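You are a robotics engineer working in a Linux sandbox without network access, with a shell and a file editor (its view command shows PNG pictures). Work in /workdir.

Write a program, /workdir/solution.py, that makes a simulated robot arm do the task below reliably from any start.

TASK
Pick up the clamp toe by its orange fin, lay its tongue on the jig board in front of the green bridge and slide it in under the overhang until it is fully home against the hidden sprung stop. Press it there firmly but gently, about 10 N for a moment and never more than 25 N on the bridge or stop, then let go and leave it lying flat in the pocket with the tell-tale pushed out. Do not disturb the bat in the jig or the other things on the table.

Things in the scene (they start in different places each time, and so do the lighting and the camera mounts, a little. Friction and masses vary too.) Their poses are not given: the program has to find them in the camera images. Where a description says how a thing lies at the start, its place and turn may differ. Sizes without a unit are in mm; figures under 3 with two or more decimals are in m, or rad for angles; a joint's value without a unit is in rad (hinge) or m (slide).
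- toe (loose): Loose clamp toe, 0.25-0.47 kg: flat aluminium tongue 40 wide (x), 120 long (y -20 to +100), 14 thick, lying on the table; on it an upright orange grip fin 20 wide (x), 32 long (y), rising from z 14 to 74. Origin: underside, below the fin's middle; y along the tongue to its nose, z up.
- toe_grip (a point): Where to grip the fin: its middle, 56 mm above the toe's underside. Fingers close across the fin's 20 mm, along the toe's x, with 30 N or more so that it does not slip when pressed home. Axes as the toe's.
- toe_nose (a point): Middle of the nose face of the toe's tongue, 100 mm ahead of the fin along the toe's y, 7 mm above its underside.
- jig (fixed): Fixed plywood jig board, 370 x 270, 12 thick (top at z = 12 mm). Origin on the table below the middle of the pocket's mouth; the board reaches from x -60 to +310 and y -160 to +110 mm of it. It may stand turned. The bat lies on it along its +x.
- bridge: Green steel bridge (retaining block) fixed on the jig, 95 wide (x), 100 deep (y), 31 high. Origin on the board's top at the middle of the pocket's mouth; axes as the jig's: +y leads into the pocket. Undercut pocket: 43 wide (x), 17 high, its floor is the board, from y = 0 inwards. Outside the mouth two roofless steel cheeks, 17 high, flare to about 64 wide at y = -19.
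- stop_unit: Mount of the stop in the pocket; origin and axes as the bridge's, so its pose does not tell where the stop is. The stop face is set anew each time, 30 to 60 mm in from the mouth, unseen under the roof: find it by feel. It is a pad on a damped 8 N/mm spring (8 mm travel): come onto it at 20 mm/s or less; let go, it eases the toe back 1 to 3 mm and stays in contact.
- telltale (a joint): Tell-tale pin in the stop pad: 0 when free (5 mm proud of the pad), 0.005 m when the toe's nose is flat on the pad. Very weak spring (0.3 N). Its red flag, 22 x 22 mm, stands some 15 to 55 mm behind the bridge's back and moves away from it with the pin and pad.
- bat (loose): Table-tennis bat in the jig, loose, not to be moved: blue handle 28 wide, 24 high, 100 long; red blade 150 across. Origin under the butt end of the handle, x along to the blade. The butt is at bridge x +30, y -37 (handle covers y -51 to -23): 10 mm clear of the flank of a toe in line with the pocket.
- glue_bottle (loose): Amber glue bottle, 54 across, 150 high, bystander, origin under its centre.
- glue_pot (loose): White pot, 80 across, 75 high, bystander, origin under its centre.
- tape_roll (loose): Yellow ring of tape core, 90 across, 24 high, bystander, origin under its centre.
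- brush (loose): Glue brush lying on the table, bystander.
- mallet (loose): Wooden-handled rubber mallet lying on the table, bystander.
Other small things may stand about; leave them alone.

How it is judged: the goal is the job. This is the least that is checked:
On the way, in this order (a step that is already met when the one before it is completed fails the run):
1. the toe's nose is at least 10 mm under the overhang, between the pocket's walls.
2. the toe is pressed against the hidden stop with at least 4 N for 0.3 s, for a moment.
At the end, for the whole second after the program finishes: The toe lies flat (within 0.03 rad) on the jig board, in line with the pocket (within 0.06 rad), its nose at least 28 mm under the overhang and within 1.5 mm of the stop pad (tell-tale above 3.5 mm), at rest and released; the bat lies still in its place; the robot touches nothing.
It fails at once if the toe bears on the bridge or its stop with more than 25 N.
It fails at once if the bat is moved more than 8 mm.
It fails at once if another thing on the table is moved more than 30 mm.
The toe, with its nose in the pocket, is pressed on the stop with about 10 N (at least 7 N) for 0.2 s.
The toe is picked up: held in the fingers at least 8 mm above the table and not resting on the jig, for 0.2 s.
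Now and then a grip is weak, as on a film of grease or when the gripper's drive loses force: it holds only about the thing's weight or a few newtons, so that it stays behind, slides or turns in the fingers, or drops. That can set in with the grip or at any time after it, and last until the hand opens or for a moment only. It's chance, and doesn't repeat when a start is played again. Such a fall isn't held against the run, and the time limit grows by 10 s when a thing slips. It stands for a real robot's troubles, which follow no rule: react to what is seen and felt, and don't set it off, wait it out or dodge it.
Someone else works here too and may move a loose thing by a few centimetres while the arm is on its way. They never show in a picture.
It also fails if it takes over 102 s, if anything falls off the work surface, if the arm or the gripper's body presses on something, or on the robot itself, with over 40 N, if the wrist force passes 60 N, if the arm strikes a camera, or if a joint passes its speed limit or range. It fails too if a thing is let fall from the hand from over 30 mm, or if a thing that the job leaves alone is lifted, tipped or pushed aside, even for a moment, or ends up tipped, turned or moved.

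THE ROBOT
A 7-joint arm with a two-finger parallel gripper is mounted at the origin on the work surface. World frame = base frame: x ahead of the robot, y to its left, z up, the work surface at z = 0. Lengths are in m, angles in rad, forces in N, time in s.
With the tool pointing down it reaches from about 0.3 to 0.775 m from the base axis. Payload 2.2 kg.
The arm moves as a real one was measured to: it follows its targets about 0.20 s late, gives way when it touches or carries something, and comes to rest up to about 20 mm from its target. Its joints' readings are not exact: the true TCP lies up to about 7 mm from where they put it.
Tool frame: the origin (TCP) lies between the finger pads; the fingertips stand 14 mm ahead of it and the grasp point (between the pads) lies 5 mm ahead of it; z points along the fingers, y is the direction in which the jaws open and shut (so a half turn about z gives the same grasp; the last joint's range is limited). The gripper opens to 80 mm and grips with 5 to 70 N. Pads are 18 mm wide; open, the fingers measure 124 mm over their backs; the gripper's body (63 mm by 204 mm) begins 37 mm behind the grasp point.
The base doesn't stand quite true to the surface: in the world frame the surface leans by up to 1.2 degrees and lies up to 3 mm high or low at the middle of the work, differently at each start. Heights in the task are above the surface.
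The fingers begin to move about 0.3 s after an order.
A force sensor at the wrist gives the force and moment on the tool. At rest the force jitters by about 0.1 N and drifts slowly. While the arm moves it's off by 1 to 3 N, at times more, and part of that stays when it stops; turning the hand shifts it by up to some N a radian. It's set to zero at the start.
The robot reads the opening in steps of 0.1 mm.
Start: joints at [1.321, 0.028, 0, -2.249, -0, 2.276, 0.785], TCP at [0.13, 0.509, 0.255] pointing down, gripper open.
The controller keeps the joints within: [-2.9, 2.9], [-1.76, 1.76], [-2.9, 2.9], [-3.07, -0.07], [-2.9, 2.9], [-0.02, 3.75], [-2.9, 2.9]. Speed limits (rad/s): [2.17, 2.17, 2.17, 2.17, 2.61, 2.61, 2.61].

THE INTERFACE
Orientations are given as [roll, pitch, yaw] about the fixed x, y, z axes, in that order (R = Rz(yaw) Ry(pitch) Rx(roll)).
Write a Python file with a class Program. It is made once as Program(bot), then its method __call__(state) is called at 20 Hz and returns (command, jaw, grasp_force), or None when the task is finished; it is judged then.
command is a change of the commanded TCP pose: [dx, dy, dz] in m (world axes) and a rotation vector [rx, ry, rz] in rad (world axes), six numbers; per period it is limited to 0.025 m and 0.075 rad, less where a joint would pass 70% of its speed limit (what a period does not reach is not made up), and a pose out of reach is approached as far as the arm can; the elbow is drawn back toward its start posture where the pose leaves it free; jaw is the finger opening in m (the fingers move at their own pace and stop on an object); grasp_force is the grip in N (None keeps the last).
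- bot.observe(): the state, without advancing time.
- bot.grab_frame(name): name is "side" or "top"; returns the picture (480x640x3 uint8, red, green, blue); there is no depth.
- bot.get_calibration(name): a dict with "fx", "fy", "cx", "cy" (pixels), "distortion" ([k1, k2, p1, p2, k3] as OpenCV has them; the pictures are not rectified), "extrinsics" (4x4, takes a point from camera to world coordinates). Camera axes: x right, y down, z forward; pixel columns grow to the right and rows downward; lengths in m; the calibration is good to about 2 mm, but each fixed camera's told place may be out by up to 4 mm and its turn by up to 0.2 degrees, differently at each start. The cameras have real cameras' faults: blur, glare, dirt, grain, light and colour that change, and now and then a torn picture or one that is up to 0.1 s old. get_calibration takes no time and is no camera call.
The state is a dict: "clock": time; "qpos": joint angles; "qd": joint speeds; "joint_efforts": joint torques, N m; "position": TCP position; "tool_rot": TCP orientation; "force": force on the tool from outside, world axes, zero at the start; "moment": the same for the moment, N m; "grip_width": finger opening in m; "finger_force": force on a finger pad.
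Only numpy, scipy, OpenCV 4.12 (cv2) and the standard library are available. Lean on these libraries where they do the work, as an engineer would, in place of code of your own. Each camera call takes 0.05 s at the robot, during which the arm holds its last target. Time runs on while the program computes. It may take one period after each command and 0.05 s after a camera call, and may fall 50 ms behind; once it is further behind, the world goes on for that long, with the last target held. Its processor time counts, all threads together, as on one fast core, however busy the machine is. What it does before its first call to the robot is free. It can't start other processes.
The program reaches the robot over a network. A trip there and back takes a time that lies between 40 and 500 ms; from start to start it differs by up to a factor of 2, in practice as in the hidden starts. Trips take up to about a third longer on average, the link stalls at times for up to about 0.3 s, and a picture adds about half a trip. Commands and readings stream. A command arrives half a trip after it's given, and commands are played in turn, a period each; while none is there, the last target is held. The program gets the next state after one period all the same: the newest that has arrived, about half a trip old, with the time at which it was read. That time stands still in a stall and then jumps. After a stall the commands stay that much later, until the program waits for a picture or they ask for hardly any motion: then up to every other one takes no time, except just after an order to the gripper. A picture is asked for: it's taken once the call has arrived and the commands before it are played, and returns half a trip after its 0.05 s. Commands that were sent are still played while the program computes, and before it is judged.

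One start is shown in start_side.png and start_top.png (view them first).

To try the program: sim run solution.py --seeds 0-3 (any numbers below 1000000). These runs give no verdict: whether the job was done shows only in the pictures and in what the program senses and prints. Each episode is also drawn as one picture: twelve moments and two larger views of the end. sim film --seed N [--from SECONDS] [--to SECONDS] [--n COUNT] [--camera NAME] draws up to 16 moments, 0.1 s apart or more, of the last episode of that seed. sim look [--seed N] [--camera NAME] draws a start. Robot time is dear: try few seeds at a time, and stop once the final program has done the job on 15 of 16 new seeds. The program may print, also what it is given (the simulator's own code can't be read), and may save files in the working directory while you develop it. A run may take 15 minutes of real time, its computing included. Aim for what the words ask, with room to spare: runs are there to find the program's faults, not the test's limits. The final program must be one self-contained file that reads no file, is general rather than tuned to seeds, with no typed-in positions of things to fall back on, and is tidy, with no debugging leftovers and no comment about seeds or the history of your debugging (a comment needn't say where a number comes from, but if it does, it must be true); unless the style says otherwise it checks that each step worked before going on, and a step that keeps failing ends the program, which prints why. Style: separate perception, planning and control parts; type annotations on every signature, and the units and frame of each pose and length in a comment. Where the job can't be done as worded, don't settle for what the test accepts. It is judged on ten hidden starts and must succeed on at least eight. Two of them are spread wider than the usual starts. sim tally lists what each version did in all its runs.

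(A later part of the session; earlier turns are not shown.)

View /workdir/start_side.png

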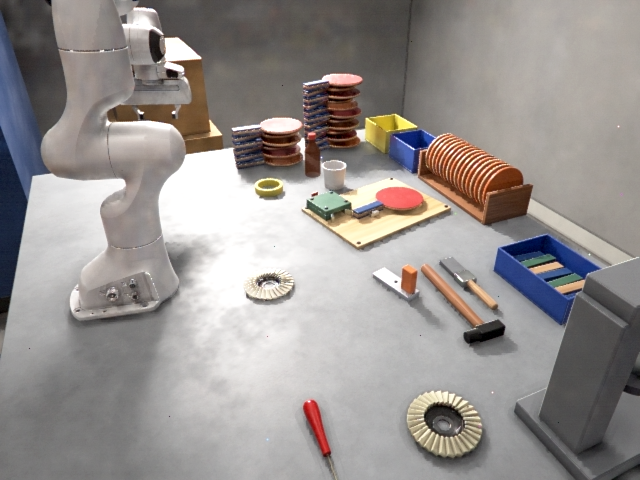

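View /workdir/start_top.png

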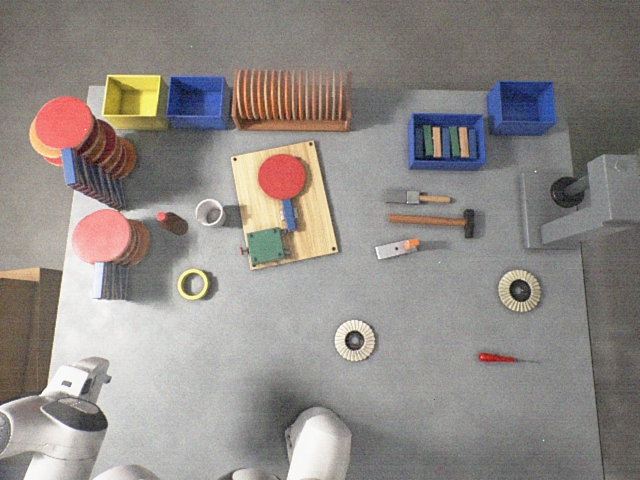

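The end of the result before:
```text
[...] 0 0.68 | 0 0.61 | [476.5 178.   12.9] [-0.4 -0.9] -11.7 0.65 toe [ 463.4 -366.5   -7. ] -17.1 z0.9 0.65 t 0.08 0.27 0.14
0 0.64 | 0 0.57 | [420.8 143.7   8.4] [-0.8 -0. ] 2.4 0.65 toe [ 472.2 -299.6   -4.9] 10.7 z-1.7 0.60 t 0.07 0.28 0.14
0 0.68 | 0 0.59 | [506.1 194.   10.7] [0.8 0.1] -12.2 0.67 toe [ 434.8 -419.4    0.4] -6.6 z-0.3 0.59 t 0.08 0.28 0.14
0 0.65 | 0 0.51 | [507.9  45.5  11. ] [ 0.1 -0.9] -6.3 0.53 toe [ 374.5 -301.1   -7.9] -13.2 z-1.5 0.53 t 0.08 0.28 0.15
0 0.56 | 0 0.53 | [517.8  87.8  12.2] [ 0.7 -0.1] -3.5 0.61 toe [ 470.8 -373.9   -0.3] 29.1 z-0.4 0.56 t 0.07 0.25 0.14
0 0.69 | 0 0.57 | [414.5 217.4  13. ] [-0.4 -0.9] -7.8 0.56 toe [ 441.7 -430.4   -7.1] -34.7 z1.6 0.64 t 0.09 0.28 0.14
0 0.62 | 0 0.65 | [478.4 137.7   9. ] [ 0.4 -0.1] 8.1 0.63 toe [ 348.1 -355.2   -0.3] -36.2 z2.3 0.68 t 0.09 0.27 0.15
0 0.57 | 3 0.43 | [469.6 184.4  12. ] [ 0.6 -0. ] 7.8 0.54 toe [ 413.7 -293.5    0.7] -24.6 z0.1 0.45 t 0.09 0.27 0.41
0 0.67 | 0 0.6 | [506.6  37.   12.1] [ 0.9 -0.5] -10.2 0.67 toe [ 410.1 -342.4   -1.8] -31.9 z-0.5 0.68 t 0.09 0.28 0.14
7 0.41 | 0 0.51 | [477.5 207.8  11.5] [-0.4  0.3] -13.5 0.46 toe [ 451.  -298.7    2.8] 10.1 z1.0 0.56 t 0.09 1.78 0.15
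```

```bash
cd /workdir; cat perc.py > exp.py; cat >> exp.py <<'E'

import pickle
def tool(st):
    P=np.eye(4);P[:3,:3]=Rotation.from_euler('xyz',st['tool_rot']).as_matrix();P[:3,3]=st['position'];return P
GR=np.array([[0,1,0,0],[1,0,0,0],[0,0,-1,0.061],[0,0,0,1.]])
class Program:
    def __init__(s,bot):
        s.bot=bot;s.log=[];s.pics=[];s.cal={n:bot.get_calibration(n) for n in('top','side')};s.g=None;s.jaw=0.08;s.tag=''
    def __call__(s,st):
        s.st=st
        if s.g is None: s.cmd=tool(st);s.g=s.run()
        try: T=next(s.g)
        except StopIteration:
            pickle.dump(dict(log=s.log,pics=s.pics,cal=s.cal,b=s.b,t=s.t,cams=s.cams),open('/workdir/data/exp.pkl','wb'));return None
        c=np.r_[T[:3,3]-s.cmd[:3,3],rotvec_of(T[:3,:3]@s.cmd[:3,:3].T)];s.cmd=T
        s.log.append((st,T.copy(),s.tag))
        return c,s.jaw,60
    def hold(s,t):
        for i in range(int(t*20)): yield s.cmd
    def move(s,T,t,smooth=True):
        A=s.cmd.copy();n=int(t*20);r=rotvec_of(T[:3,:3]@A[:3,:3].T)
        for i in range(1,n+1):
            u=i/n
            if smooth:u=u*u*(3-2*u)
            P=make_pose([0,0,0],u*r)@A;P[:3,3]=A[:3,3]+u*(T[:3,3]-A[:3,3]);yield P
    def fix(s,T,n=2):
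        for i in range(n):
            yield from s.hold(1.0)
            M=tool(s.st);r=rotvec_of(T[:3,:3]@M[:3,:3].T);e=T[:3,3]-M[:3,3]
            print(s.tag,np.round(e*1e3,1),np.round(np.degrees(r),2),np.round(s.st['force'],1))
            P=make_pose([0,0,0],r)@s.cmd;P[:3,3]=s.cmd[:3,3]+e
            yield from s.move(P,0.3)
        yield from s.hold(0.8)
    def pic(s):
        p={n:s.bot.grab_frame(n) for n in('top','side')};s.pics.append((p,s.st,s.tag));return p
    def rel(s,d,t,sm=True): yield from s.move(make_pose(s.b[:3,:3]@d)@s.cmd,t,sm)
    def run(s):
        p=s.pic();V=[View(p[n],s.cal[n],s.cal[n]['extrinsics']) for n in p]
        b,_=find_jig(*V);t,_=find_toe(V,b@make_pose([0,0,-.012]));s.b=b;s.t=t;s.cams=[v.pose for v in V]
        s.tag='transit'
        yield from s.move(make_pose([.42,.12,.26])@make_pose([0,0,0],rotvec_of(b@GR)),2)
        T=t@make_pose([0,0,.06])@GR
        yield from s.move(T,2);s.tag='hover'
        yield from s.fix(T);s.pic()
        s.tag='down';yield from s.rel([0,0,-.06],1.5);yield from s.fix(t@GR);s.pic()
        s.tag='close';s.jaw=0;yield from s.hold(2)
        s.tag='lift';yield from s.rel([0,0,.04],1.2);yield from s.fix(t@make_pose([0,0,.04])@GR,1);s.pic()
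        T=b@make_pose([-.003,-.15,.025])@GR
        s.tag='carry';yield from s.move(T,2);yield from s.fix(T);s.pic()
        for d in([0,-.03,0],[0,.03,0],[-.02,0,0],[.02,0,0]):
            s.tag='ramp';yield from s.rel(d,2.5,False);yield from s.hold(.8)
        s.tag='touch';f0=s.st['force']
        for i in range(150):
            yield from s.rel([0,0,-.0005],.05)
            if s.st['force'][2]-f0[2]>9:break
        yield from s.hold(1.2);s.pic()
        s.tag='slide';yield from s.rel([0,.02,0],2,False);yield from s.hold(.8)
        s.tag='unload';yield from s.rel([0,0,.012],1.5,False);yield from s.hold(.8)
E
sim run exp.py --seeds 0; python3 -c "import matplotlib"
```

```text
seed 0: ran (60.47 s, 0.44 s of it while the program computed)
  peaks (forces smoothed over 0.04 s; joint_speed as a share of its limit): {'wrist_N': 12.17, 'joint_speed': 0.28}
  printed:
    0 0.68 | 0 0.65 | hover [ 7.3 -5.4 -0.7] [-0.47 -0.93  0.31] [-0.3  0.3  0.4]
    hover [ 0.1 -0.3 -0.8] [-0.72  0.33 -0.73] [0.1 0.2 0.2]
    down [-0.4  0.6 -0.5] [ 0.3  -0.17 -0.05] [-0.2  0.2  0. ]
    down [-0.8  0.3 -0.5] [ 0.02 -0.03  0.07] [-0.1 -0.2 -0.2]
    lift [-6.6  1.7 14. ] [ 0.18  0.74 -0.09] [ 0.3  0.2 -3.8]
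    carry [ 1.1 -0.8  9. ] [-0.96 -1.72 -0.39] [-0.7  0.2 -3.2]
    carry [-1.  -1.9  1.3] [-0.13 -0.14 -0.05] [-0.2 -0.1 -3.4]
seed 0 drawn, picture: /workdir/pics/film_13_0.png
1 run
Traceback (most recent call last):
  File "<string>", line 1, in <module>
    import matplotlib
ModuleNotFoundError: No module named 'matplotlib'
```

```bash
cd /workdir; cp data/exp.pkl data/exp0.pkl; cat > ve.py <<'E'
import pickle,cv2,numpy as np
from exp import *
np.set_printoptions(precision=1,suppress=True,linewidth=200,floatmode='fixed',sign=' ')
d=pickle.load(open('data/exp.pkl','rb'));b=d['b'];R=b[:3,:3]
for i,(st,c,tag) in enumerate(d['log']):
    if (tag in('ramp','touch','slide','unload','close','lift') and i%4==0) or i%10==0:
        M=tool(st)
        print(i,tag,'%.2f'%st['clock'],relative(b,c)[:3,3]*1e3,relative(b,M)[:3,3]*1e3,np.degrees(R.T@rotvec_of(M[:3,:3]@c[:3,:3].T)),st['force']@R,st['moment']@R*10,'%.1f %.0f'%(st['grip_width']*1e3,st['finger_force']))
I=[np.vstack([cv2.resize(p[n][sl][...,::-1],None,fx=1.3,fy=1.3,interpolation=cv2.INTER_CUBIC) for n,sl in(('top',np.s_[130:370,190:430]),('side',np.s_[110:350,220:460]))]) for p,_,_ in d['pics'][1:]]
cv2.imwrite('data/z.png',np.hstack(I))
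E
python3 ve.py
```

View /workdir/data/z.png

```text
0 transit 0.00 [-458.4  216.8  234.8] [-459.1  217.4  234.7] [-0.0 -0.0 -0.0] [ 0.0  0.0  0.0] [-0.0 -0.0 -0.0] 80.5 0
10 transit 2.43 [-389.5  161.0  237.2] [-459.1  217.4  234.7] [-0.2 -0.0 -0.0] [ 0.0 -0.0 -0.1] [-0.0 -0.0 -0.1] 80.5 0
20 transit 2.91 [-257.1   54.0  241.8] [-449.5  211.6  230.7] [-1.2 -0.1 -0.6] [-0.4  0.3 -0.6] [ 0.7  0.9 -0.2] 80.1 0
30 transit 3.42 [-131.7  -47.3  246.2] [-341.7  136.8  233.7] [-2.3  0.3 -1.4] [-2.0 -0.6  0.9] [ 0.6 -0.1  0.0] 80.0 0
40 transit 3.88 [-83.0 -87.0 247.6] [-212.1   26.3  240.7] [-1.5  0.7 -1.5] [ 1.4  0.0 -0.4] [-0.2 -0.6  0.1] 80.0 0
50 transit 4.43 [ -57.6 -132.2  222.2] [-109.1  -74.7  247.1] [ 0.4  0.9  1.3] [-0.4 -0.5 -0.0] [-1.1 -0.9 -0.0] 80.0 0
60 transit 4.93 [  -8.9 -219.0  173.2] [-84.4 -98.7 242.9] [-0.4  0.4  6.0] [-0.1  1.6  0.2] [ 0.2  0.0 -0.0] 80.0 0
70 transit 5.38 [  37.2 -301.2  126.9] [ -51.1 -152.0  214.8] [-0.4  0.5  7.5] [-0.6  0.8 -0.2] [-0.2 -0.2 -0.1] 80.0 0
80 hover 5.93 [  55.0 -333.0  108.9] [  -3.7 -249.6  159.7] [ 0.6  0.6  3.8] [ 1.4  0.9  1.2] [-0.8 -0.3  0.0] 80.0 0
90 hover 6.42 [  55.0 -333.0  108.9] [  35.3 -318.7  120.9] [ 0.1  0.8  0.2] [-0.7 -0.5 -0.9] [-1.0 -0.3 -0.0] 80.0 0
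100 hover 6.92 [  55.6 -333.2  108.9] [  46.6 -329.5  109.6] [ 0.2  1.1 -0.3] [-0.4  0.2  0.4] [-0.6 -0.3  0.1] 80.0 0
110 hover 7.41 [  63.4 -336.4  108.2] [  47.6 -328.7  108.2] [ 1.1  2.0 -0.5] [ 0.0  0.1 -0.1] [-0.9 -0.3 -0.0] 80.0 0
120 hover 7.92 [  63.4 -336.4  108.2] [  53.0 -331.5  109.7] [ 1.0  1.1  0.1] [ 0.1  0.7  0.3] [-1.0 -0.4  0.0] 80.0 0
130 hover 8.43 [  63.6 -336.7  107.5] [  54.9 -332.5  109.4] [ 1.7  0.8  1.1] [-0.1 -0.1  0.2] [-0.8 -0.1  0.0] 80.0 0
140 hover 8.93 [  63.6 -336.7  107.5] [  55.2 -332.6  108.9] [ 1.7  0.8  1.2] [-0.3  0.0  0.1] [-0.8  0.0 -0.0] 80.0 0
150 down 11.21 [  63.6 -336.7  105.8] [  55.3 -332.9  108.3] [ 0.9  0.9  0.4] [ 0.2 -0.1  0.1] [-0.7 -0.1 -0.0] 80.0 0
160 down 11.71 [  63.6 -336.7   83.4] [  55.3 -332.9  108.3] [ 0.9  0.9  0.4] [ 0.1 -0.1  0.2] [-0.7 -0.1 -0.0] 80.0 0
170 down 12.20 [  63.6 -336.7   55.7] [  55.5 -332.9  102.1] [ 0.9  0.8  0.4] [ 0.3 -0.2  0.6] [-0.5 -0.0  0.0] 80.0 0
180 down 12.66 [  63.6 -336.7   47.5] [  54.0 -333.1   76.9] [ 0.8  0.9  0.5] [ 0.4 -0.2  0.1] [-0.5 -0.1 -0.1] 80.0 0
190 down 13.20 [  63.6 -336.7   47.5] [  54.4 -333.3   51.7] [ 0.7  1.0  0.4] [-0.0  0.0  0.1] [-0.5 -0.0  0.1] 80.0 0
200 down 13.71 [  63.3 -336.5   47.2] [  55.7 -333.4   49.5] [ 0.5  1.0  0.5] [-0.1 -0.1 -0.0] [-0.6 -0.0 -0.0] 80.0 0
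210 down 14.18 [  63.0 -336.3   46.9] [  55.6 -333.5   49.4] [ 0.3  1.1  0.5] [-0.2  0.0  0.1] [-0.4  0.1  0.1] 80.0 0
220 down 14.68 [  63.0 -336.3   46.9] [  55.8 -333.1   49.4] [ 0.6  1.0  0.4] [-0.1 -0.0 -0.2] [-0.7 -0.1 -0.0] 80.0 0
230 down 15.21 [  62.2 -336.2   46.5] [  55.9 -333.0   49.4] [ 0.6  1.0  0.4] [-0.1 -0.2 -0.1] [-0.8  0.0 -0.0] 80.0 0
240 down 15.71 [  62.2 -336.2   46.5] [  55.9 -333.1   49.3] [ 0.6  1.0  0.4] [ 0.2  0.0  0.1] [-0.6 -0.0 -0.0] 80.0 0
248 close 17.76 [  62.2 -336.2   46.5] [  55.9 -333.1   48.8] [ 0.7  1.0  0.4] [-0.2  0.2 -0.1] [-0.6  0.0 -0.0] 80.0 0
250 close 17.88 [  62.2 -336.2   46.5] [  55.9 -333.1   48.8] [ 0.7  1.0  0.4] [-0.2  0.2 -0.2] [-0.5 -0.0  0.0] 80.0 0
252 close 17.98 [  62.2 -336.2   46.5] [  55.9 -333.1   48.8] [ 0.7  1.0  0.4] [-0.2  0.2 -0.2] [-0.6 -0.1  0.1] 80.0 0
256 close 18.14 [  62.2 -336.2   46.5] [  55.8 -333.1   48.8] [ 0.7  1.0  0.4] [-0.1  0.1 -0.0] [-0.6 -0.0  0.1] 80.0 0
260 close 18.38 [  62.2 -336.2   46.5] [  55.8 -333.1   48.8] [ 0.7  1.0  0.4] [-0.1  0.2 -0.1] [-0.6 -0.1  0.0] 80.0 0
264 close 18.58 [  62.2 -336.2   46.5] [  55.9 -333.0   48.8] [ 0.7  1.0  0.4] [-0.0  0.1 -0.1] [-0.6 -0.0 -0.1] 74.5 0
268 close 18.73 [  62.2 -336.2   46.5] [  55.9 -333.0   48.8] [ 0.7  1.0  0.4] [-0.1  0.3 -0.1] [-0.6 -0.0 -0.1] 60.1 0
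270 close 18.88 [  62.2 -336.2   46.5] [  55.9 -333.1   48.8] [ 0.7  1.0  0.4] [-0.1  0.1 -0.2] [-0.7 -0.1 -0.0] 46.0 0
272 close 18.98 [  62.2 -336.2   46.5] [  55.9 -333.1   48.8] [ 0.7  1.0  0.4] [-0.1  0.0 -0.2] [-0.6 -0.0 -0.1] 36.0 0
276 close 19.18 [  62.2 -336.2   46.5] [  56.1 -333.2   48.9] [ 0.6  0.9  0.4] [-1.2 -0.1  1.2] [-1.2  1.7  0.3] 19.7 59
280 close 19.38 [  62.2 -336.2   46.5] [  56.1 -333.2   48.9] [ 0.6  0.9  0.5] [-1.0  0.5  1.1] [-0.5  1.2  0.1] 19.7 59
284 close 19.58 [  62.2 -336.2   46.5] [  56.1 -333.2   48.9] [ 0.6  0.9  0.5] [-0.8  0.4  1.1] [-0.5  1.1  0.1] 19.7 59
288 lift 19.76 [  62.2 -336.2   48.2] [  56.1 -333.2   48.9] [ 0.6  0.9  0.5] [-0.9  0.4  1.1] [-0.4  1.2  0.1] 19.7 59
290 lift 19.88 [  62.2 -336.2   50.9] [  56.1 -333.2   48.9] [ 0.6  0.9  0.5] [-1.0  0.4  1.3] [-0.5  1.3  0.1] 19.7 59
292 lift 19.93 [  62.2 -336.2   54.7] [  56.1 -333.2   48.8] [ 0.6  0.9  0.5] [-1.0  0.5  1.2] [-0.4  1.3  0.1] 19.7 59
296 lift 20.18 [  62.2 -336.2   64.0] [  56.1 -333.2   48.9] [ 0.6  0.9  0.5] [-0.9  0.4  1.3] [-0.5  1.3  0.1] 19.7 59
300 lift 20.38 [  62.2 -336.2   73.8] [  56.1 -333.2   48.9] [ 0.6  0.9  0.5] [-0.9  0.4  1.4] [-0.5  1.3  0.1] 19.7 59
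304 lift 20.58 [  62.2 -336.2   82.0] [  56.1 -333.2   48.9] [ 0.6  0.9  0.5] [-1.1  0.5  1.2] [-0.4  2.0  0.1] 19.7 59
308 lift 20.77 [  62.2 -336.2   86.3] [  56.3 -333.2   49.0] [ 0.6  0.9  0.5] [-0.3  0.3 -2.8] [-0.4  0.2  0.1] 19.7 59
310 lift 20.88 [  62.2 -336.2   86.5] [  56.7 -333.1   49.8] [ 0.6  0.8  0.5] [-0.1  0.0 -3.8] [-1.4  0.5  0.0] 19.7 59
312 lift 20.97 [  62.2 -336.2   86.5] [  57.7 -333.1   51.7] [ 0.6  0.6  0.5] [ 0.5 -0.3 -4.1] [-1.3  0.2  0.0] 19.7 59
316 lift 21.15 [  62.2 -336.2   86.5] [  59.8 -333.1   59.3] [ 0.6  0.3  0.5] [ 0.5  0.4 -3.1] [-1.3  0.2  0.1] 19.7 59
320 lift 21.38 [  62.2 -336.2   86.5] [  61.5 -333.2   69.8] [ 0.6  0.2  0.5] [-0.1  0.2 -2.9] [-1.4  0.3 -0.0] 19.7 59
324 lift 21.58 [  62.2 -336.2   86.5] [  62.1 -333.2   74.7] [ 0.7  0.2  0.5] [ 0.0  0.3 -3.6] [-1.3  0.2 -0.0] 19.7 59
328 lift 21.77 [  62.2 -336.2   86.5] [  62.0 -333.2   75.0] [ 0.7  0.2  0.5] [ 0.3  0.5 -3.7] [-1.3  0.2 -0.0] 19.7 59
330 lift 21.88 [  61.7 -336.2   87.5] [  61.9 -333.2   75.0] [ 0.7  0.2  0.5] [ 0.2  0.2 -3.8] [-1.4  0.3  0.0] 19.7 59
332 lift 21.98 [  58.7 -336.1   93.4] [  61.9 -333.2   75.0] [ 0.7 -0.2  0.5] [ 0.2  0.3 -3.6] [-1.3  0.3 -0.1] 19.7 59
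336 lift 22.14 [  55.3 -335.9  100.4] [  61.9 -333.2   75.0] [ 0.7 -0.5  0.6] [ 0.3  0.4 -3.6] [-1.3  0.3 -0.1] 19.7 59
340 lift 22.33 [  55.3 -335.9  100.4] [  61.9 -333.2   75.0] [ 0.7 -0.5  0.6] [ 0.2  0.4 -3.6] [-1.3  0.3  0.0] 19.7 59
344 lift 22.57 [  55.3 -335.9  100.4] [  61.8 -333.2   75.0] [ 0.7 -0.5  0.6] [ 0.1  0.3 -3.5] [-1.4  0.3  0.0] 19.7 59
348 lift 22.77 [  55.3 -335.9  100.4] [  61.3 -333.2   75.4] [ 0.7 -0.3  0.6] [ 0.3 -0.0 -4.0] [-1.4 -0.1 -0.0] 19.7 59
350 lift 22.86 [  55.3 -335.9  100.4] [  60.5 -333.1   77.4] [ 0.7 -0.1  0.5] [ 0.6  0.8 -4.2] [-1.3  0.1  0.0] 19.7 59
360 carry 25.23 [  47.8 -311.9   98.5] [  56.4 -332.8   88.9] [ 0.7  0.3 -1.3] [ 0.2  0.1 -3.4] [-1.4 -0.1 -0.0] 19.7 59
370 carry 25.73 [  28.3 -249.9   93.7] [  55.7 -330.6   88.3] [ 0.5  0.3 -5.6] [-0.7  0.0 -2.7] [-1.7 -0.1 -0.1] 19.7 59
380 carry 26.27 [   7.8 -184.5   88.7] [  41.8 -288.8   85.0] [ 0.5  1.4 -7.3] [-0.7 -0.1 -3.2] [-1.8 -0.7 -0.1] 19.7 59
390 carry 26.77 [  -2.9 -150.3   86.0] [  19.9 -220.9   80.9] [ 0.5  1.8 -5.0] [-0.4 -0.6 -3.6] [-1.5 -0.9 -0.0] 19.7 59
400 carry 27.28 [  -3.0 -150.0   86.0] [   0.3 -162.8   77.4] [ 0.5  1.9 -0.8] [ 0.7  0.6 -4.2] [-1.1 -1.0 -0.0] 19.7 59
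410 carry 27.77 [  -3.0 -150.0   86.0] [  -4.0 -150.3   77.0] [ 0.5  1.9  0.3] [-0.4  0.0 -3.4] [-1.5 -0.9  0.0] 19.7 59
420 carry 28.27 [  -1.8 -150.4   95.0] [  -4.6 -148.5   76.9] [ 1.0  3.8  0.9] [-0.5  0.0 -3.4] [-1.5 -0.8  0.0] 19.7 59
430 carry 28.76 [  -1.8 -150.4   95.0] [  -4.2 -148.8   76.9] [ 0.8  3.7  0.9] [-0.2  0.4 -3.3] [-1.3 -0.8  0.1] 19.7 59
440 carry 29.27 [  -2.0 -151.4   95.6] [  -2.8 -148.0   85.1] [ 0.6  2.1  0.4] [-0.1 -0.1 -3.3] [-1.3 -0.2 -0.0] 19.7 59
450 carry 29.74 [  -2.3 -152.5   96.3] [  -3.1 -148.8   84.9] [ 0.5  2.2  0.5] [-0.0  0.3 -3.7] [-1.2 -0.3 -0.1] 19.7 59
460 ramp 30.15 [  -2.3 -153.1   96.3] [  -3.0 -149.0   84.9] [ 0.4  2.1  0.5] [-0.3  0.2 -3.4] [-1.1 -0.3 -0.1] 19.7 59
464 ramp 32.46 [  -2.3 -155.5   96.3] [  -3.4 -150.9   85.9] [ 0.3  1.9  0.4] [ 0.1  0.2 -3.1] [-1.2 -0.2 -0.0] 19.7 59
468 ramp 32.65 [  -2.3 -157.9   96.3] [  -3.4 -150.9   85.9] [ 0.2  2.0  0.4] [ 0.2  0.1 -3.1] [-1.1 -0.1 -0.1] 19.7 59
470 ramp 32.75 [  -2.3 -159.1   96.3] [  -3.4 -151.0   85.9] [ 0.3  1.9  0.4] [ 0.2  0.1 -3.1] [-1.2 -0.2  0.0] 19.7 59
472 ramp 32.85 [  -2.3 -160.3   96.3] [  -3.4 -151.0   85.9] [ 0.3  1.9  0.4] [-0.0  0.0 -3.1] [-1.1 -0.2 -0.0] 19.7 59
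476 ramp 33.06 [  -2.3 -162.7   96.3] [  -3.4 -151.8   85.8] [ 0.2  1.9  0.3] [-0.2  0.3 -3.0] [-1.0 -0.1  0.1] 19.7 59
480 ramp 33.26 [  -2.3 -165.1   96.3] [  -3.4 -153.9   85.7] [ 0.2  1.9  0.1] [ 0.5  0.4 -3.4] [-1.1 -0.1 -0.0] 19.7 59
484 ramp 33.46 [  -2.3 -167.5   96.3] [  -3.5 -155.9   85.7] [ 0.1  1.9 -0.1] [-0.1  0.6 -3.4] [-1.0 -0.1 -0.1] 19.7 59
488 ramp 33.66 [  -2.3 -169.9   96.3] [  -3.6 -157.6   85.7] [ 0.1  1.9 -0.3] [ 0.2  0.2 -3.5] [-1.0 -0.1  0.0] 19.7 59
490 ramp 33.76 [  -2.3 -171.1   96.3] [  -3.7 -158.5   85.8] [ 0.1  1.9 -0.4] [ 0.0  0.3 -3.8] [-1.0 -0.1 -0.0] 19.7 59
492 ramp 33.86 [  -2.3 -172.3   96.3] [  -3.8 -159.5   85.7] [ 0.0  1.9 -0.5] [ 0.2  0.1 -3.0] [-1.1 -0.0  0.0] 19.7 59
496 ramp 34.01 [  -2.3 -174.7   96.3] [  -3.8 -161.0   85.8] [ 0.0  1.9 -0.6] [-0.0 -0.1 -3.0] [-1.0 -0.1  0.1] 19.7 59
500 ramp 34.22 [  -2.3 -177.1   96.3] [  -4.0 -163.0   85.8] [-0.0  1.8 -0.7] [-0.4  0.0 -3.6] [-1.1 -0.1  0.1] 19.7 59
504 ramp 34.43 [  -2.3 -179.5   96.3] [  -4.1 -165.2   85.8] [-0.1  1.8 -0.7] [-0.1  0.0 -3.4] [-1.1 -0.1  0.0] 19.7 59
508 ramp 34.65 [  -2.3 -181.9   96.3] [  -4.2 -167.5   85.8] [-0.1  1.8 -0.6] [-0.0  0.4 -2.8] [-0.8 -0.1 -0.0] 19.7 59
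510 ramp 34.74 [  -2.3 -182.5   96.3] [  -4.3 -168.4   85.8] [-0.2  1.8 -0.6] [-0.1  0.4 -2.7] [-1.0 -0.0 -0.0] 19.7 59
512 ramp 34.86 [  -2.3 -182.5   96.3] [  -4.3 -169.6   85.8] [-0.2  1.8 -0.6] [-0.2  0.6 -3.2] [-1.0 -0.1  0.0] 19.7 59
516 ramp 35.04 [  -2.3 -182.5   96.3] [  -4.4 -171.6   85.8] [-0.2  1.8 -0.5] [-0.0  0.6 -3.6] [-0.9 -0.0 -0.1] 19.7 59
520 ramp 35.26 [  -2.3 -182.5   96.3] [  -4.3 -174.3   85.8] [-0.2  1.8 -0.5] [-0.0 -0.4 -3.1] [-0.9  0.0  0.0] 19.7 59
524 ramp 35.46 [  -2.3 -182.5   96.3] [  -4.3 -176.7   85.8] [-0.3  1.8 -0.5] [-0.3 -0.4 -3.3] [-1.1 -0.0  0.0] 19.7 59
528 ramp 35.62 [  -2.3 -180.7   96.3] [  -4.3 -177.6   85.9] [-0.3  1.8 -0.5] [ 0.0 -0.2 -3.2] [-1.2 -0.0  0.1] 19.7 59
530 ramp 35.75 [  -2.3 -179.5   96.3] [  -4.3 -177.6   86.0] [-0.3  1.8 -0.5] [-0.2 -0.1 -3.4] [-0.9  0.1  0.0] 19.7 59
532 ramp 35.85 [  -2.3 -178.3   96.3] [  -4.3 -177.6   86.0] [-0.3  1.8 -0.5] [-0.2 -0.1 -3.3] [-1.1  0.0  0.1] 19.7 59
536 ramp 36.01 [  -2.3 -175.9   96.3] [  -4.3 -177.6   85.9] [-0.3  1.8 -0.5] [-0.3 -0.1 -3.2] [-1.1 -0.0 -0.0] 19.7 59
540 ramp 36.23 [  -2.3 -173.5   96.3] [  -4.3 -177.6   86.0] [-0.3  1.8 -0.5] [-0.2 -0.1 -3.2] [-1.1  0.0  0.0] 19.7 59
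544 ramp 36.44 [  -2.3 -171.1   96.3] [  -4.3 -177.6   86.0] [-0.3  1.8 -0.5] [-0.2 -0.1 -3.3] [-1.0 -0.0  0.1] 19.7 59
548 ramp 36.66 [  -2.3 -168.7   96.3] [  -4.3 -177.6   86.0] [-0.3  1.8 -0.5] [-0.3 -0.1 -3.3] [-1.0  0.1  0.0] 19.7 59
550 ramp 36.75 [  -2.3 -167.5   96.3] [  -4.3 -177.6   86.0] [-0.3  1.8 -0.5] [-0.3 -0.2 -3.3] [-1.1  0.1 -0.0] 19.7 59
552 ramp 36.80 [  -2.3 -166.3   96.3] [  -4.3 -177.5   86.0] [-0.3  1.8 -0.5] [-0.3 -0.1 -3.2] [-1.1  0.1  0.0] 19.7 59
556 ramp 36.98 [  -2.3 -163.9   96.3] [  -4.6 -176.4   86.0] [-0.3  1.8 -0.3] [ 0.2  0.3 -3.2] [-1.1  0.0 -0.1] 19.7 59
560 ramp 37.24 [  -2.3 -161.5   96.3] [  -5.4 -173.6   85.9] [-0.3  1.8  0.0] [-0.3 -0.5 -3.1] [-1.1 -0.1  0.0] 19.7 59
564 ramp 37.43 [  -2.3 -159.1   96.3] [  -5.9 -171.7   85.9] [-0.3  1.8  0.2] [ 0.2 -0.1 -3.3] [-1.0 -0.1  0.1] 19.7 59
568 ramp 37.65 [  -2.3 -156.7   96.3] [  -6.5 -169.6   85.9] [-0.2  1.8  0.5] [-0.3 -0.4 -3.1] [-1.0 -0.1  0.0] 19.7 59
570 ramp 37.73 [  -2.3 -155.5   96.3] [  -6.7 -168.8   85.9] [-0.2  1.7  0.6] [-0.1 -0.2 -2.9] [-1.0  0.0  0.1] 19.7 59
572 ramp 37.83 [  -2.3 -154.3   96.3] [  -7.0 -167.9   85.9] [-0.2  1.7  0.7] [-0.3  0.2 -3.3] [-1.0 -0.0 -0.0] 19.7 59
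576 ramp 38.02 [  -2.3 -152.5   96.3] [  -7.6 -165.8   85.9] [-0.2  1.7  0.7] [-0.5  0.3 -3.3] [-1.0  0.1  0.0] 19.7 59
580 ramp 38.25 [  -2.3 -152.5   96.3] [  -8.1 -163.2   86.1] [-0.2  1.7  0.7] [ 0.0 -0.5 -3.2] [-1.2 -0.2  0.1] 19.7 59
584 ramp 38.41 [  -2.3 -152.5   96.3] [  -8.1 -161.3   86.4] [-0.2  1.6  0.7] [ 0.2 -0.3 -3.1] [-1.0 -0.0  0.1] 19.7 59
588 ramp 38.61 [  -2.3 -152.5   96.3] [  -8.2 -158.9   86.8] [-0.2  1.6  0.7] [-0.5  0.1 -3.6] [-1.0  0.1  0.0] 19.7 59
590 ramp 38.74 [  -2.3 -152.5   96.3] [  -8.3 -157.3   87.0] [-0.1  1.5  0.7] [-0.1  0.5 -3.4] [-0.9 -0.0  0.0] 19.7 59
592 ramp 38.85 [  -2.7 -152.5   96.3] [  -8.3 -156.4   87.1] [-0.1  1.5  0.7] [-0.0 -0.0 -3.5] [-0.9  0.0  0.0] 19.7 59
596 ramp 39.01 [  -4.3 -152.5   96.3] [  -8.4 -156.1   87.2] [-0.1  1.5  0.7] [ 0.1  0.2 -3.5] [-1.0 -0.0  0.0] 19.7 59
600 ramp 39.21 [  -5.9 -152.5   96.3] [  -8.4 -156.1   87.2] [-0.1  1.5  0.7] [-0.1  0.3 -3.4] [-1.0  0.0 -0.1] 19.7 59
604 ramp 39.45 [  -7.5 -152.5   96.3] [  -8.4 -156.1   87.2] [-0.1  1.5  0.7] [-0.1  0.3 -3.4] [-0.9 -0.0  0.0] 19.7 59
608 ramp 39.63 [  -9.1 -152.5   96.3] [  -8.4 -156.0   87.2] [-0.1  1.5  0.7] [ 0.1  0.4 -3.3] [-1.0  0.0  0.1] 19.7 59
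610 ramp 39.75 [  -9.9 -152.5   96.3] [  -8.5 -155.7   87.2] [-0.1  1.5  0.7] [ 0.0  0.2 -3.4] [-1.0  0.0  0.1] 19.7 59
612 ramp 39.85 [ -10.7 -152.5   96.3] [  -8.6 -155.4   87.2] [-0.1  1.5  0.7] [-0.1  0.3 -3.1] [-0.9  0.1  0.0] 19.7 59
616 ramp 40.05 [ -12.3 -152.5   96.3] [  -8.8 -154.9   87.2] [-0.1  1.5  0.7] [-0.3  0.5 -3.5] [-0.9 -0.0  0.0] 19.7 59
620 ramp 40.23 [ -13.9 -152.5   96.3] [  -8.9 -154.4   87.2] [-0.1  1.5  0.7] [-0.1  0.2 -3.5] [-0.9  0.1  0.0] 19.7 59
624 ramp 40.42 [ -15.5 -152.5   96.3] [  -9.3 -154.0   87.0] [-0.1  1.5  0.7] [-0.3  0.3 -3.3] [-0.9 -0.0 -0.0] 19.7 59
628 ramp 40.65 [ -17.1 -152.5   96.3] [ -10.7 -153.8   86.2] [-0.2  1.7  0.7] [-0.1  0.2 -2.9] [-0.9  0.1 -0.0] 19.7 59
630 ramp 40.75 [ -17.9 -152.5   96.3] [ -11.5 -153.8   85.9] [-0.2  1.7  0.7] [-0.3  0.2 -3.2] [-0.9  0.1  0.1] 19.7 59
632 ramp 40.78 [ -18.7 -152.5   96.3] [ -11.7 -153.8   85.8] [-0.2  1.7  0.7] [-0.2  0.1 -3.6] [-0.9 -0.1 -0.0] 19.7 59
636 ramp 41.04 [ -20.3 -152.5   96.3] [ -13.7 -153.8   85.7] [-0.2  1.8  0.7] [-0.4  0.2 -3.1] [-1.0  0.1  0.0] 19.7 59
640 ramp 41.24 [ -21.9 -152.5   96.3] [ -15.3 -153.7   85.9] [-0.2  1.8  0.7] [ 0.2  0.2 -3.4] [-0.9 -0.2  0.0] 19.7 59
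644 ramp 41.43 [ -22.3 -152.5   96.3] [ -16.8 -153.7   85.9] [-0.2  1.8  0.7] [ 0.2  0.4 -3.8] [-0.9 -0.2 -0.0] 19.7 59
648 ramp 41.63 [ -22.3 -152.5   96.3] [ -18.5 -153.7   85.9] [-0.2  1.8  0.7] [-0.2  0.4 -3.6] [-0.9 -0.1  0.0] 19.7 59
650 ramp 41.74 [ -22.3 -152.5   96.3] [ -19.3 -153.7   85.9] [-0.2  1.8  0.7] [-0.0  0.4 -3.4] [-0.9 -0.0 -0.0] 19.7 59
652 ramp 41.83 [ -22.3 -152.5   96.3] [ -20.0 -153.7   86.0] [-0.2  1.8  0.7] [-0.4 -0.0 -3.4] [-1.0 -0.1  0.0] 19.7 59
656 ramp 42.04 [ -22.3 -152.5   96.3] [ -21.7 -153.7   86.0] [-0.2  1.8  0.7] [ 0.1 -0.0 -3.6] [-1.0  0.1  0.0] 19.7 59
660 ramp 42.26 [ -21.1 -152.5   96.3] [ -22.5 -153.7   86.1] [-0.2  1.8  0.7] [ 0.1  0.1 -3.5] [-1.0 -0.1 -0.0] 19.7 59
664 ramp 42.46 [ -19.5 -152.5   96.3] [ -22.6 -153.7   86.2] [-0.2  1.8  0.7] [ 0.1 -0.1 -3.7] [-1.1 -0.2 -0.0] 19.7 59
668 ramp 42.66 [ -17.9 -152.5   96.3] [ -22.5 -153.7   86.3] [-0.2  1.8  0.7] [ 0.1  0.1 -3.6] [-1.1 -0.2  0.1] 19.7 59
670 ramp 42.73 [ -17.1 -152.5   96.3] [ -22.6 -153.7   86.2] [-0.2  1.8  0.7] [ 0.0  0.0 -3.5] [-0.9 -0.2 -0.0] 19.7 59
672 ramp 42.85 [ -16.3 -152.5   96.3] [ -22.6 -153.6   86.2] [-0.2  1.8  0.7] [ 0.1  0.0 -3.5] [-1.0 -0.1  0.0] 19.7 59
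676 ramp 43.05 [ -14.7 -152.5   96.3] [ -22.5 -153.6   86.3] [-0.2  1.8  0.7] [ 0.1  0.1 -3.6] [-1.0 -0.1  0.0] 19.7 59
680 ramp 43.23 [ -13.1 -152.5   96.3] [ -22.4 -153.6   86.3] [-0.2  1.8  0.7] [ 0.0  0.1 -3.4] [-1.0 -0.1  0.1] 19.7 59
684 ramp 43.44 [ -11.5 -152.5   96.3] [ -22.4 -153.6   86.3] [-0.2  1.8  0.7] [-0.0  0.1 -3.5] [-1.0 -0.0 -0.0] 19.7 59
688 ramp 43.65 [  -9.9 -152.5   96.3] [ -22.3 -153.5   86.4] [-0.2  1.7  0.7] [-0.2  0.2 -3.5] [-1.0  0.0 -0.0] 19.7 59
690 ramp 43.75 [  -9.1 -152.5   96.3] [ -22.1 -153.5   86.5] [-0.2  1.7  0.7] [-0.6  0.2 -3.3] [-0.9  0.2 -0.0] 19.7 59
692 ramp 43.83 [  -8.3 -152.5   96.3] [ -21.7 -153.3   86.8] [-0.2  1.7  0.7] [ 0.0  0.2 -3.4] [-0.9 -0.1  0.0] 19.7 59
696 ramp 44.02 [  -6.7 -152.5   96.3] [ -20.5 -152.9   87.5] [-0.1  1.6  0.7] [ 0.2 -0.2 -3.1] [-1.1 -0.1  0.0] 19.7 59
700 ramp 44.23 [  -5.1 -152.5   96.3] [ -19.2 -152.4   88.3] [-0.1  1.4  0.7] [ 0.0  0.1 -3.4] [-1.0  0.1 -0.0] 19.7 59
704 ramp 44.46 [  -3.5 -152.5   96.3] [ -18.1 -152.1   89.0] [-0.1  1.3  0.7] [-0.5  0.4 -3.9] [-1.0  0.2  0.1] 19.7 59
708 ramp 44.63 [  -2.3 -152.5   96.3] [ -17.1 -152.1   89.6] [-0.0  1.2  0.7] [ 0.0 -0.4 -3.5] [-1.2  0.2  0.0] 19.7 59
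710 ramp 44.73 [  -2.3 -152.5   96.3] [ -16.5 -152.1   90.0] [-0.0  1.1  0.7] [-0.2  0.1 -3.7] [-1.0  0.4  0.0] 19.7 59
712 ramp 44.86 [  -2.3 -152.5   96.3] [ -15.6 -152.0   90.5] [ 0.0  1.0  0.6] [-0.4 -0.0 -3.3] [-1.1  0.3 -0.0] 19.7 59
716 ramp 45.04 [  -2.3 -152.5   96.3] [ -14.4 -151.9   91.2] [ 0.0  0.9  0.6] [ 0.1  0.0 -3.3] [-1.1  0.3  0.0] 19.7 59
720 ramp 45.23 [  -2.3 -152.5   96.3] [ -13.2 -151.8   92.0] [ 0.1  0.8  0.6] [-0.3 -0.4 -3.4] [-1.1  0.3  0.1] 19.7 59
724 touch 45.42 [  -2.3 -152.5   95.8] [ -11.9 -151.7   92.4] [ 0.1  0.7  0.5] [-0.3 -0.1 -3.4] [-1.1  0.3  0.0] 19.7 59
728 touch 45.59 [  -2.3 -152.5   93.8] [ -11.6 -151.7   92.3] [ 0.1  0.7  0.5] [-0.2 -0.0 -3.4] [-1.1  0.4  0.1] 19.7 59
730 touch 45.72 [  -2.3 -152.5   92.8] [ -11.5 -151.7   92.2] [ 0.1  0.7  0.5] [-0.3  0.2 -3.4] [-1.1  0.5  0.1] 19.7 59
732 touch 45.83 [  -2.3 -152.5   91.8] [ -11.6 -151.7   92.1] [ 0.1  0.7  0.5] [-0.3 -0.0 -3.4] [-1.1  0.5  0.0] 19.7 59
736 touch 46.05 [  -2.3 -152.5   89.8] [ -11.5 -151.7   92.2] [ 0.1  0.7  0.5] [-0.4  0.0 -3.4] [-1.0  0.5  0.0] 19.7 59
740 touch 46.18 [  -2.3 -152.5   87.8] [ -11.6 -151.7   91.9] [ 0.1  0.7  0.5] [-0.3 -0.1 -3.2] [-1.1  0.4 -0.0] 19.7 59
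744 touch 46.46 [  -2.3 -152.5   85.8] [ -12.2 -151.9   89.8] [ 0.0  0.9  0.5] [-0.1  0.6 -4.0] [-1.1  0.4  0.1] 19.7 59
748 touch 46.61 [  -2.3 -152.5   83.8] [ -12.4 -152.0   88.5] [-0.0  1.1  0.5] [ 0.3  0.0 -3.4] [-1.0  0.3  0.1] 19.7 59
750 touch 46.75 [  -2.3 -152.5   82.8] [ -12.6 -152.1   87.3] [-0.1  1.2  0.5] [-0.3  0.2 -3.2] [-1.1  0.1  0.1] 19.7 59
752 touch 46.86 [  -2.3 -152.5   81.8] [ -12.7 -152.1   86.4] [-0.1  1.3  0.5] [ 0.3  0.6 -3.3] [-0.9 -0.0  0.0] 19.7 59
756 touch 47.05 [  -2.3 -152.5   79.8] [ -13.0 -152.2   84.7] [-0.1  1.4  0.5] [-0.4  0.1 -3.4] [-0.9  0.3 -0.0] 19.7 59
760 touch 47.23 [  -2.3 -152.5   77.8] [ -13.0 -152.3   83.1] [-0.1  1.5  0.5] [-0.0  0.3 -3.6] [-0.8  0.2  0.0] 19.7 59
764 touch 47.44 [  -2.3 -152.5   75.8] [ -13.0 -152.2   80.9] [-0.1  1.5  0.5] [-0.1  0.2 -3.1] [-0.9  0.1 -0.1] 19.7 59
768 touch 47.66 [  -2.3 -152.5   73.8] [ -12.9 -152.2   78.8] [-0.1  1.5  0.5] [-0.2 -0.2 -3.4] [-1.1  0.1 -0.1] 19.7 59
770 touch 47.74 [  -2.3 -152.5   72.8] [ -12.9 -152.2   78.0] [-0.1  1.5  0.5] [-0.4  0.2 -3.1] [-1.0  0.2  0.1] 19.7 59
772 touch 47.81 [  -2.3 -152.5   71.8] [ -12.9 -152.3   77.3] [-0.1  1.5  0.5] [ 0.1 -0.2 -3.3] [-1.1  0.1  0.1] 19.7 59
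776 touch 48.03 [  -2.3 -152.5   69.8] [ -12.9 -152.2   75.1] [-0.1  1.5  0.5] [ 0.4  0.4 -2.9] [-0.9 -0.1 -0.1] 19.7 59
780 touch 48.23 [  -2.3 -152.5   67.8] [ -12.9 -152.2   73.2] [-0.1  1.5  0.5] [-0.4 -0.3 -3.4] [-1.0  0.1 -0.0] 19.7 59
784 touch 48.42 [  -2.3 -152.5   65.8] [ -12.9 -152.2   71.4] [-0.1  1.5  0.5] [ 0.2  0.3 -3.3] [-1.0  0.1  0.0] 19.7 59
788 touch 48.66 [  -2.3 -152.5   63.8] [ -12.8 -152.2   69.1] [-0.1  1.5  0.5] [-0.0 -0.1 -3.2] [-0.9  0.1 -0.0] 19.7 59
790 touch 48.74 [  -2.3 -152.5   62.8] [ -12.8 -152.2   68.3] [-0.1  1.5  0.5] [ 0.1  0.3 -3.2] [-0.8  0.0 -0.1] 19.7 59
792 touch 48.83 [  -2.3 -152.5   61.8] [ -12.8 -152.2   67.4] [-0.1  1.5  0.5] [-0.3  0.2 -3.1] [-0.8  0.1  0.0] 19.7 59
796 touch 49.06 [  -2.3 -152.5   59.8] [ -12.8 -152.2   65.2] [-0.1  1.5  0.5] [ 0.0 -0.1 -3.1] [-0.9  0.1 -0.0] 19.7 59
800 touch 49.18 [  -2.3 -152.5   57.8] [ -12.8 -152.2   64.0] [-0.1  1.5  0.5] [-0.7  0.1 -3.1] [-0.9  0.1  0.0] 19.7 59
804 touch 49.42 [  -2.3 -152.5   55.8] [ -12.6 -152.2   62.0] [-0.1  1.4  0.5] [-0.4 -0.3 -1.8] [-0.4  1.2  0.4] 19.7 59
808 touch 49.62 [  -2.3 -152.5   53.8] [ -12.3 -152.1   61.7] [-0.1  1.4  0.5] [-0.5 -0.2 -1.4] [-0.2  1.6  0.4] 19.7 59
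810 touch 49.71 [  -2.3 -152.5   52.8] [ -12.2 -152.1   61.5] [-0.1  1.3  0.5] [-0.4 -0.5 -0.7] [-0.1  1.9  0.6] 19.7 59
812 touch 49.84 [  -2.3 -152.5   51.8] [ -12.1 -152.2   61.1] [-0.0  1.3  0.5] [-0.8 -0.7  0.0] [ 0.2  2.5  0.8] 19.7 59
816 touch 50.06 [  -2.3 -152.5   49.8] [ -11.9 -152.2   60.7] [-0.0  1.2  0.5] [-1.3 -0.7  2.1] [ 0.2  4.3  0.9] 19.7 59
820 touch 50.22 [  -2.3 -152.5   47.8] [ -11.8 -152.2   60.7] [-0.0  1.2  0.5] [-1.6 -1.0  2.8] [ 0.0  5.2  1.0] 19.7 59
824 touch 50.42 [  -2.3 -152.5   45.8] [ -11.8 -152.2   60.7] [-0.0  1.2  0.5] [-2.0 -1.3  4.4] [-0.7  6.8  0.9] 19.7 59
828 touch 50.65 [  -2.3 -152.5   44.8] [ -11.7 -152.2   60.7] [ 0.0  1.2  0.5] [-2.6 -1.3  6.2] [-1.3  8.8  0.9] 19.7 59
830 touch 50.73 [  -2.3 -152.5   44.8] [ -11.7 -152.2   60.6] [ 0.0  1.2  0.5] [-2.7 -1.2  6.8] [-1.1  9.1  1.0] 19.7 59
832 touch 50.73 [  -2.3 -152.5   44.8] [ -11.7 -152.2   60.6] [ 0.0  1.2  0.5] [-2.7 -1.2  6.8] [-1.1  9.1  1.0] 19.7 59
836 touch 50.99 [  -2.3 -152.5   44.8] [ -11.6 -152.2   60.6] [ 0.0  1.1  0.5] [-3.4 -1.6  8.9] [-2.3 11.6  1.1] 19.7 59
840 touch 51.23 [  -2.3 -152.5   44.8] [ -11.6 -152.2   60.6] [ 0.0  1.1  0.5] [-4.2 -2.0 10.4] [-2.8 13.3  1.0] 19.7 59
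844 touch 51.42 [  -2.3 -152.5   44.8] [ -11.6 -152.2   60.6] [ 0.0  1.1  0.5] [-4.5 -2.0 10.9] [-3.0 14.0  1.0] 19.7 59
848 touch 51.58 [  -2.3 -152.5   44.8] [ -11.6 -152.2   60.5] [ 0.0  1.1  0.5] [-4.4 -2.0 11.0] [-3.0 14.0  1.1] 19.7 59
850 touch 51.74 [  -2.3 -152.5   44.8] [ -11.6 -152.2   60.6] [ 0.0  1.1  0.5] [-4.3 -2.0 11.0] [-3.0 13.9  1.1] 19.7 59
852 slide 53.52 [  -2.3 -151.5   44.8] [ -11.6 -152.2   60.6] [ 0.0  1.1  0.5] [-4.3 -2.0 10.9] [-2.9 13.9  1.1] 19.7 59
856 slide 53.73 [  -2.3 -149.5   44.8] [ -11.6 -152.2   60.6] [ 0.0  1.1  0.5] [-4.3 -2.1 10.8] [-3.0 14.1  1.1] 19.7 59
860 slide 53.92 [  -2.3 -147.5   44.8] [ -11.6 -152.2   60.6] [ 0.0  1.1  0.5] [-4.3 -2.1 10.8] [-3.1 14.0  1.1] 19.7 59
864 slide 54.17 [  -2.3 -145.5   44.8] [ -11.6 -152.2   60.6] [ 0.0  1.1  0.5] [-4.4 -2.2 10.9] [-3.1 14.0  1.1] 19.7 59
868 slide 54.36 [  -2.3 -143.5   44.8] [ -11.6 -152.2   60.5] [ 0.0  1.1  0.5] [-4.3 -2.0 10.9] [-3.0 14.0  1.1] 19.7 59
870 slide 54.46 [  -2.3 -142.5   44.8] [ -11.6 -152.2   60.6] [ 0.0  1.1  0.5] [-4.3 -2.0 10.8] [-3.0 13.9  1.1] 19.7 59
872 slide 54.57 [  -2.3 -141.5   44.8] [ -11.6 -152.2   60.6] [ 0.0  1.1  0.5] [-4.3 -2.0 10.9] [-3.0 13.9  1.0] 19.7 59
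876 slide 54.77 [  -2.3 -139.5   44.8] [ -11.4 -152.0   60.6] [ 0.0  1.1  0.5] [-3.7 -2.5 10.5] [-4.3 11.9  1.6] 19.7 59
880 slide 54.95 [  -2.3 -137.5   44.8] [ -10.8 -151.3   60.6] [ 0.1  1.0  0.6] [-3.7 -3.0 10.1] [-5.3 10.7  1.5] 19.7 59
884 slide 55.16 [  -2.3 -135.5   44.8] [  -9.9 -150.0   60.7] [ 0.1  0.9  0.7] [-2.7 -3.7  9.9] [-5.9  9.4  1.4] 19.7 59
888 slide 55.35 [  -2.3 -133.5   44.8] [  -9.0 -148.8   60.7] [ 0.1  0.8  0.8] [-2.2 -3.7 10.0] [-6.5  8.4  1.2] 19.7 59
890 slide 55.47 [  -2.3 -132.5   44.8] [  -8.5 -147.8   60.7] [ 0.1  0.8  0.8] [-2.0 -3.5 10.1] [-6.8  7.7  1.2] 19.7 59
892 slide 55.49 [  -2.3 -132.5   44.8] [  -8.4 -147.6   60.7] [ 0.1  0.8  0.8] [-2.1 -3.9 10.0] [-6.7  7.7  1.2] 19.7 59
896 slide 55.74 [  -2.3 -132.5   44.8] [  -7.5 -145.3   60.8] [ 0.2  0.7  0.8] [-1.6 -4.0  9.9] [-7.3  6.7  1.1] 19.7 59
900 slide 55.93 [  -2.3 -132.5   44.8] [  -7.0 -143.5   60.8] [ 0.2  0.6  0.8] [-1.6 -4.1  9.4] [-7.4  6.0  1.0] 19.7 59
904 slide 56.14 [  -2.3 -132.5   44.8] [  -6.4 -141.5   60.8] [ 0.2  0.5  0.7] [-1.6 -4.4  9.2] [-7.6  5.4  0.9] 19.7 59
908 unload 56.35 [  -2.3 -132.5   45.6] [  -6.2 -140.3   60.8] [ 0.3  0.5  0.7] [-1.3 -3.9  9.5] [-7.6  5.7  1.0] 19.7 59
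910 unload 56.45 [  -2.3 -132.5   46.4] [  -6.2 -140.3   60.8] [ 0.3  0.5  0.7] [-1.4 -4.1  9.6] [-7.5  5.7  0.9] 19.7 59
912 unload 56.50 [  -2.3 -132.5   47.2] [  -6.2 -140.3   60.8] [ 0.3  0.5  0.7] [-1.4 -4.1  9.4] [-7.5  5.7  0.9] 19.7 59
916 unload 56.72 [  -2.3 -132.5   48.8] [  -6.2 -140.3   60.8] [ 0.3  0.5  0.7] [-1.4 -4.0  9.5] [-7.5  5.8  0.9] 19.7 59
920 unload 56.92 [  -2.3 -132.5   50.4] [  -6.2 -140.3   60.8] [ 0.3  0.5  0.7] [-1.3 -4.1  9.6] [-7.6  5.7  0.9] 19.7 59
924 unload 57.09 [  -2.3 -132.5   52.0] [  -6.1 -140.3   60.8] [ 0.3  0.5  0.7] [-1.6 -4.1  9.5] [-7.6  5.9  1.0] 19.7 59
928 unload 57.36 [  -2.3 -132.5   53.6] [  -6.1 -140.3   60.9] [ 0.3  0.5  0.7] [-1.6 -4.2  9.1] [-7.9  6.3  1.0] 19.7 59
930 unload 57.46 [  -2.3 -132.5   54.4] [  -6.1 -140.3   60.9] [ 0.3  0.5  0.7] [-1.8 -4.3  9.0] [-7.9  6.6  1.0] 19.7 59
932 unload 57.57 [  -2.3 -132.5   55.2] [  -6.1 -140.3   60.8] [ 0.3  0.5  0.7] [-1.8 -4.3  9.0] [-8.0  6.7  0.9] 19.7 59
936 unload 57.71 [  -2.3 -132.5   56.8] [  -6.1 -140.0   60.9] [ 0.3  0.5  0.7] [-0.9 -3.3  5.8] [-5.3  3.3  0.6] 19.7 59
940 unload 57.96 [  -2.3 -132.5   56.8] [  -6.2 -138.6   61.0] [ 0.3  0.5  0.7] [-0.2 -2.0  3.6] [-3.6  1.3  0.3] 19.7 59
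944 unload 58.17 [  -2.3 -132.5   56.8] [  -6.3 -138.2   61.0] [ 0.3  0.5  0.7] [-0.2 -1.8  2.8] [-2.9  0.8  0.1] 19.7 59
948 unload 58.36 [  -2.3 -132.5   56.8] [  -6.3 -137.9   61.0] [ 0.3  0.5  0.7] [-0.0 -1.4  2.3] [-2.4  0.5  0.1] 19.7 59
950 unload 58.47 [  -2.3 -132.5   56.8] [  -6.4 -137.6   61.1] [ 0.3  0.5  0.7] [ 0.2 -1.4  1.6] [-2.0  0.4  0.1] 19.7 59
952 unload 58.55 [  -2.3 -132.5   56.8] [  -6.4 -137.5   61.1] [ 0.3  0.5  0.7] [ 0.0 -1.1  1.8] [-1.9  0.1  0.0] 19.7 59
```

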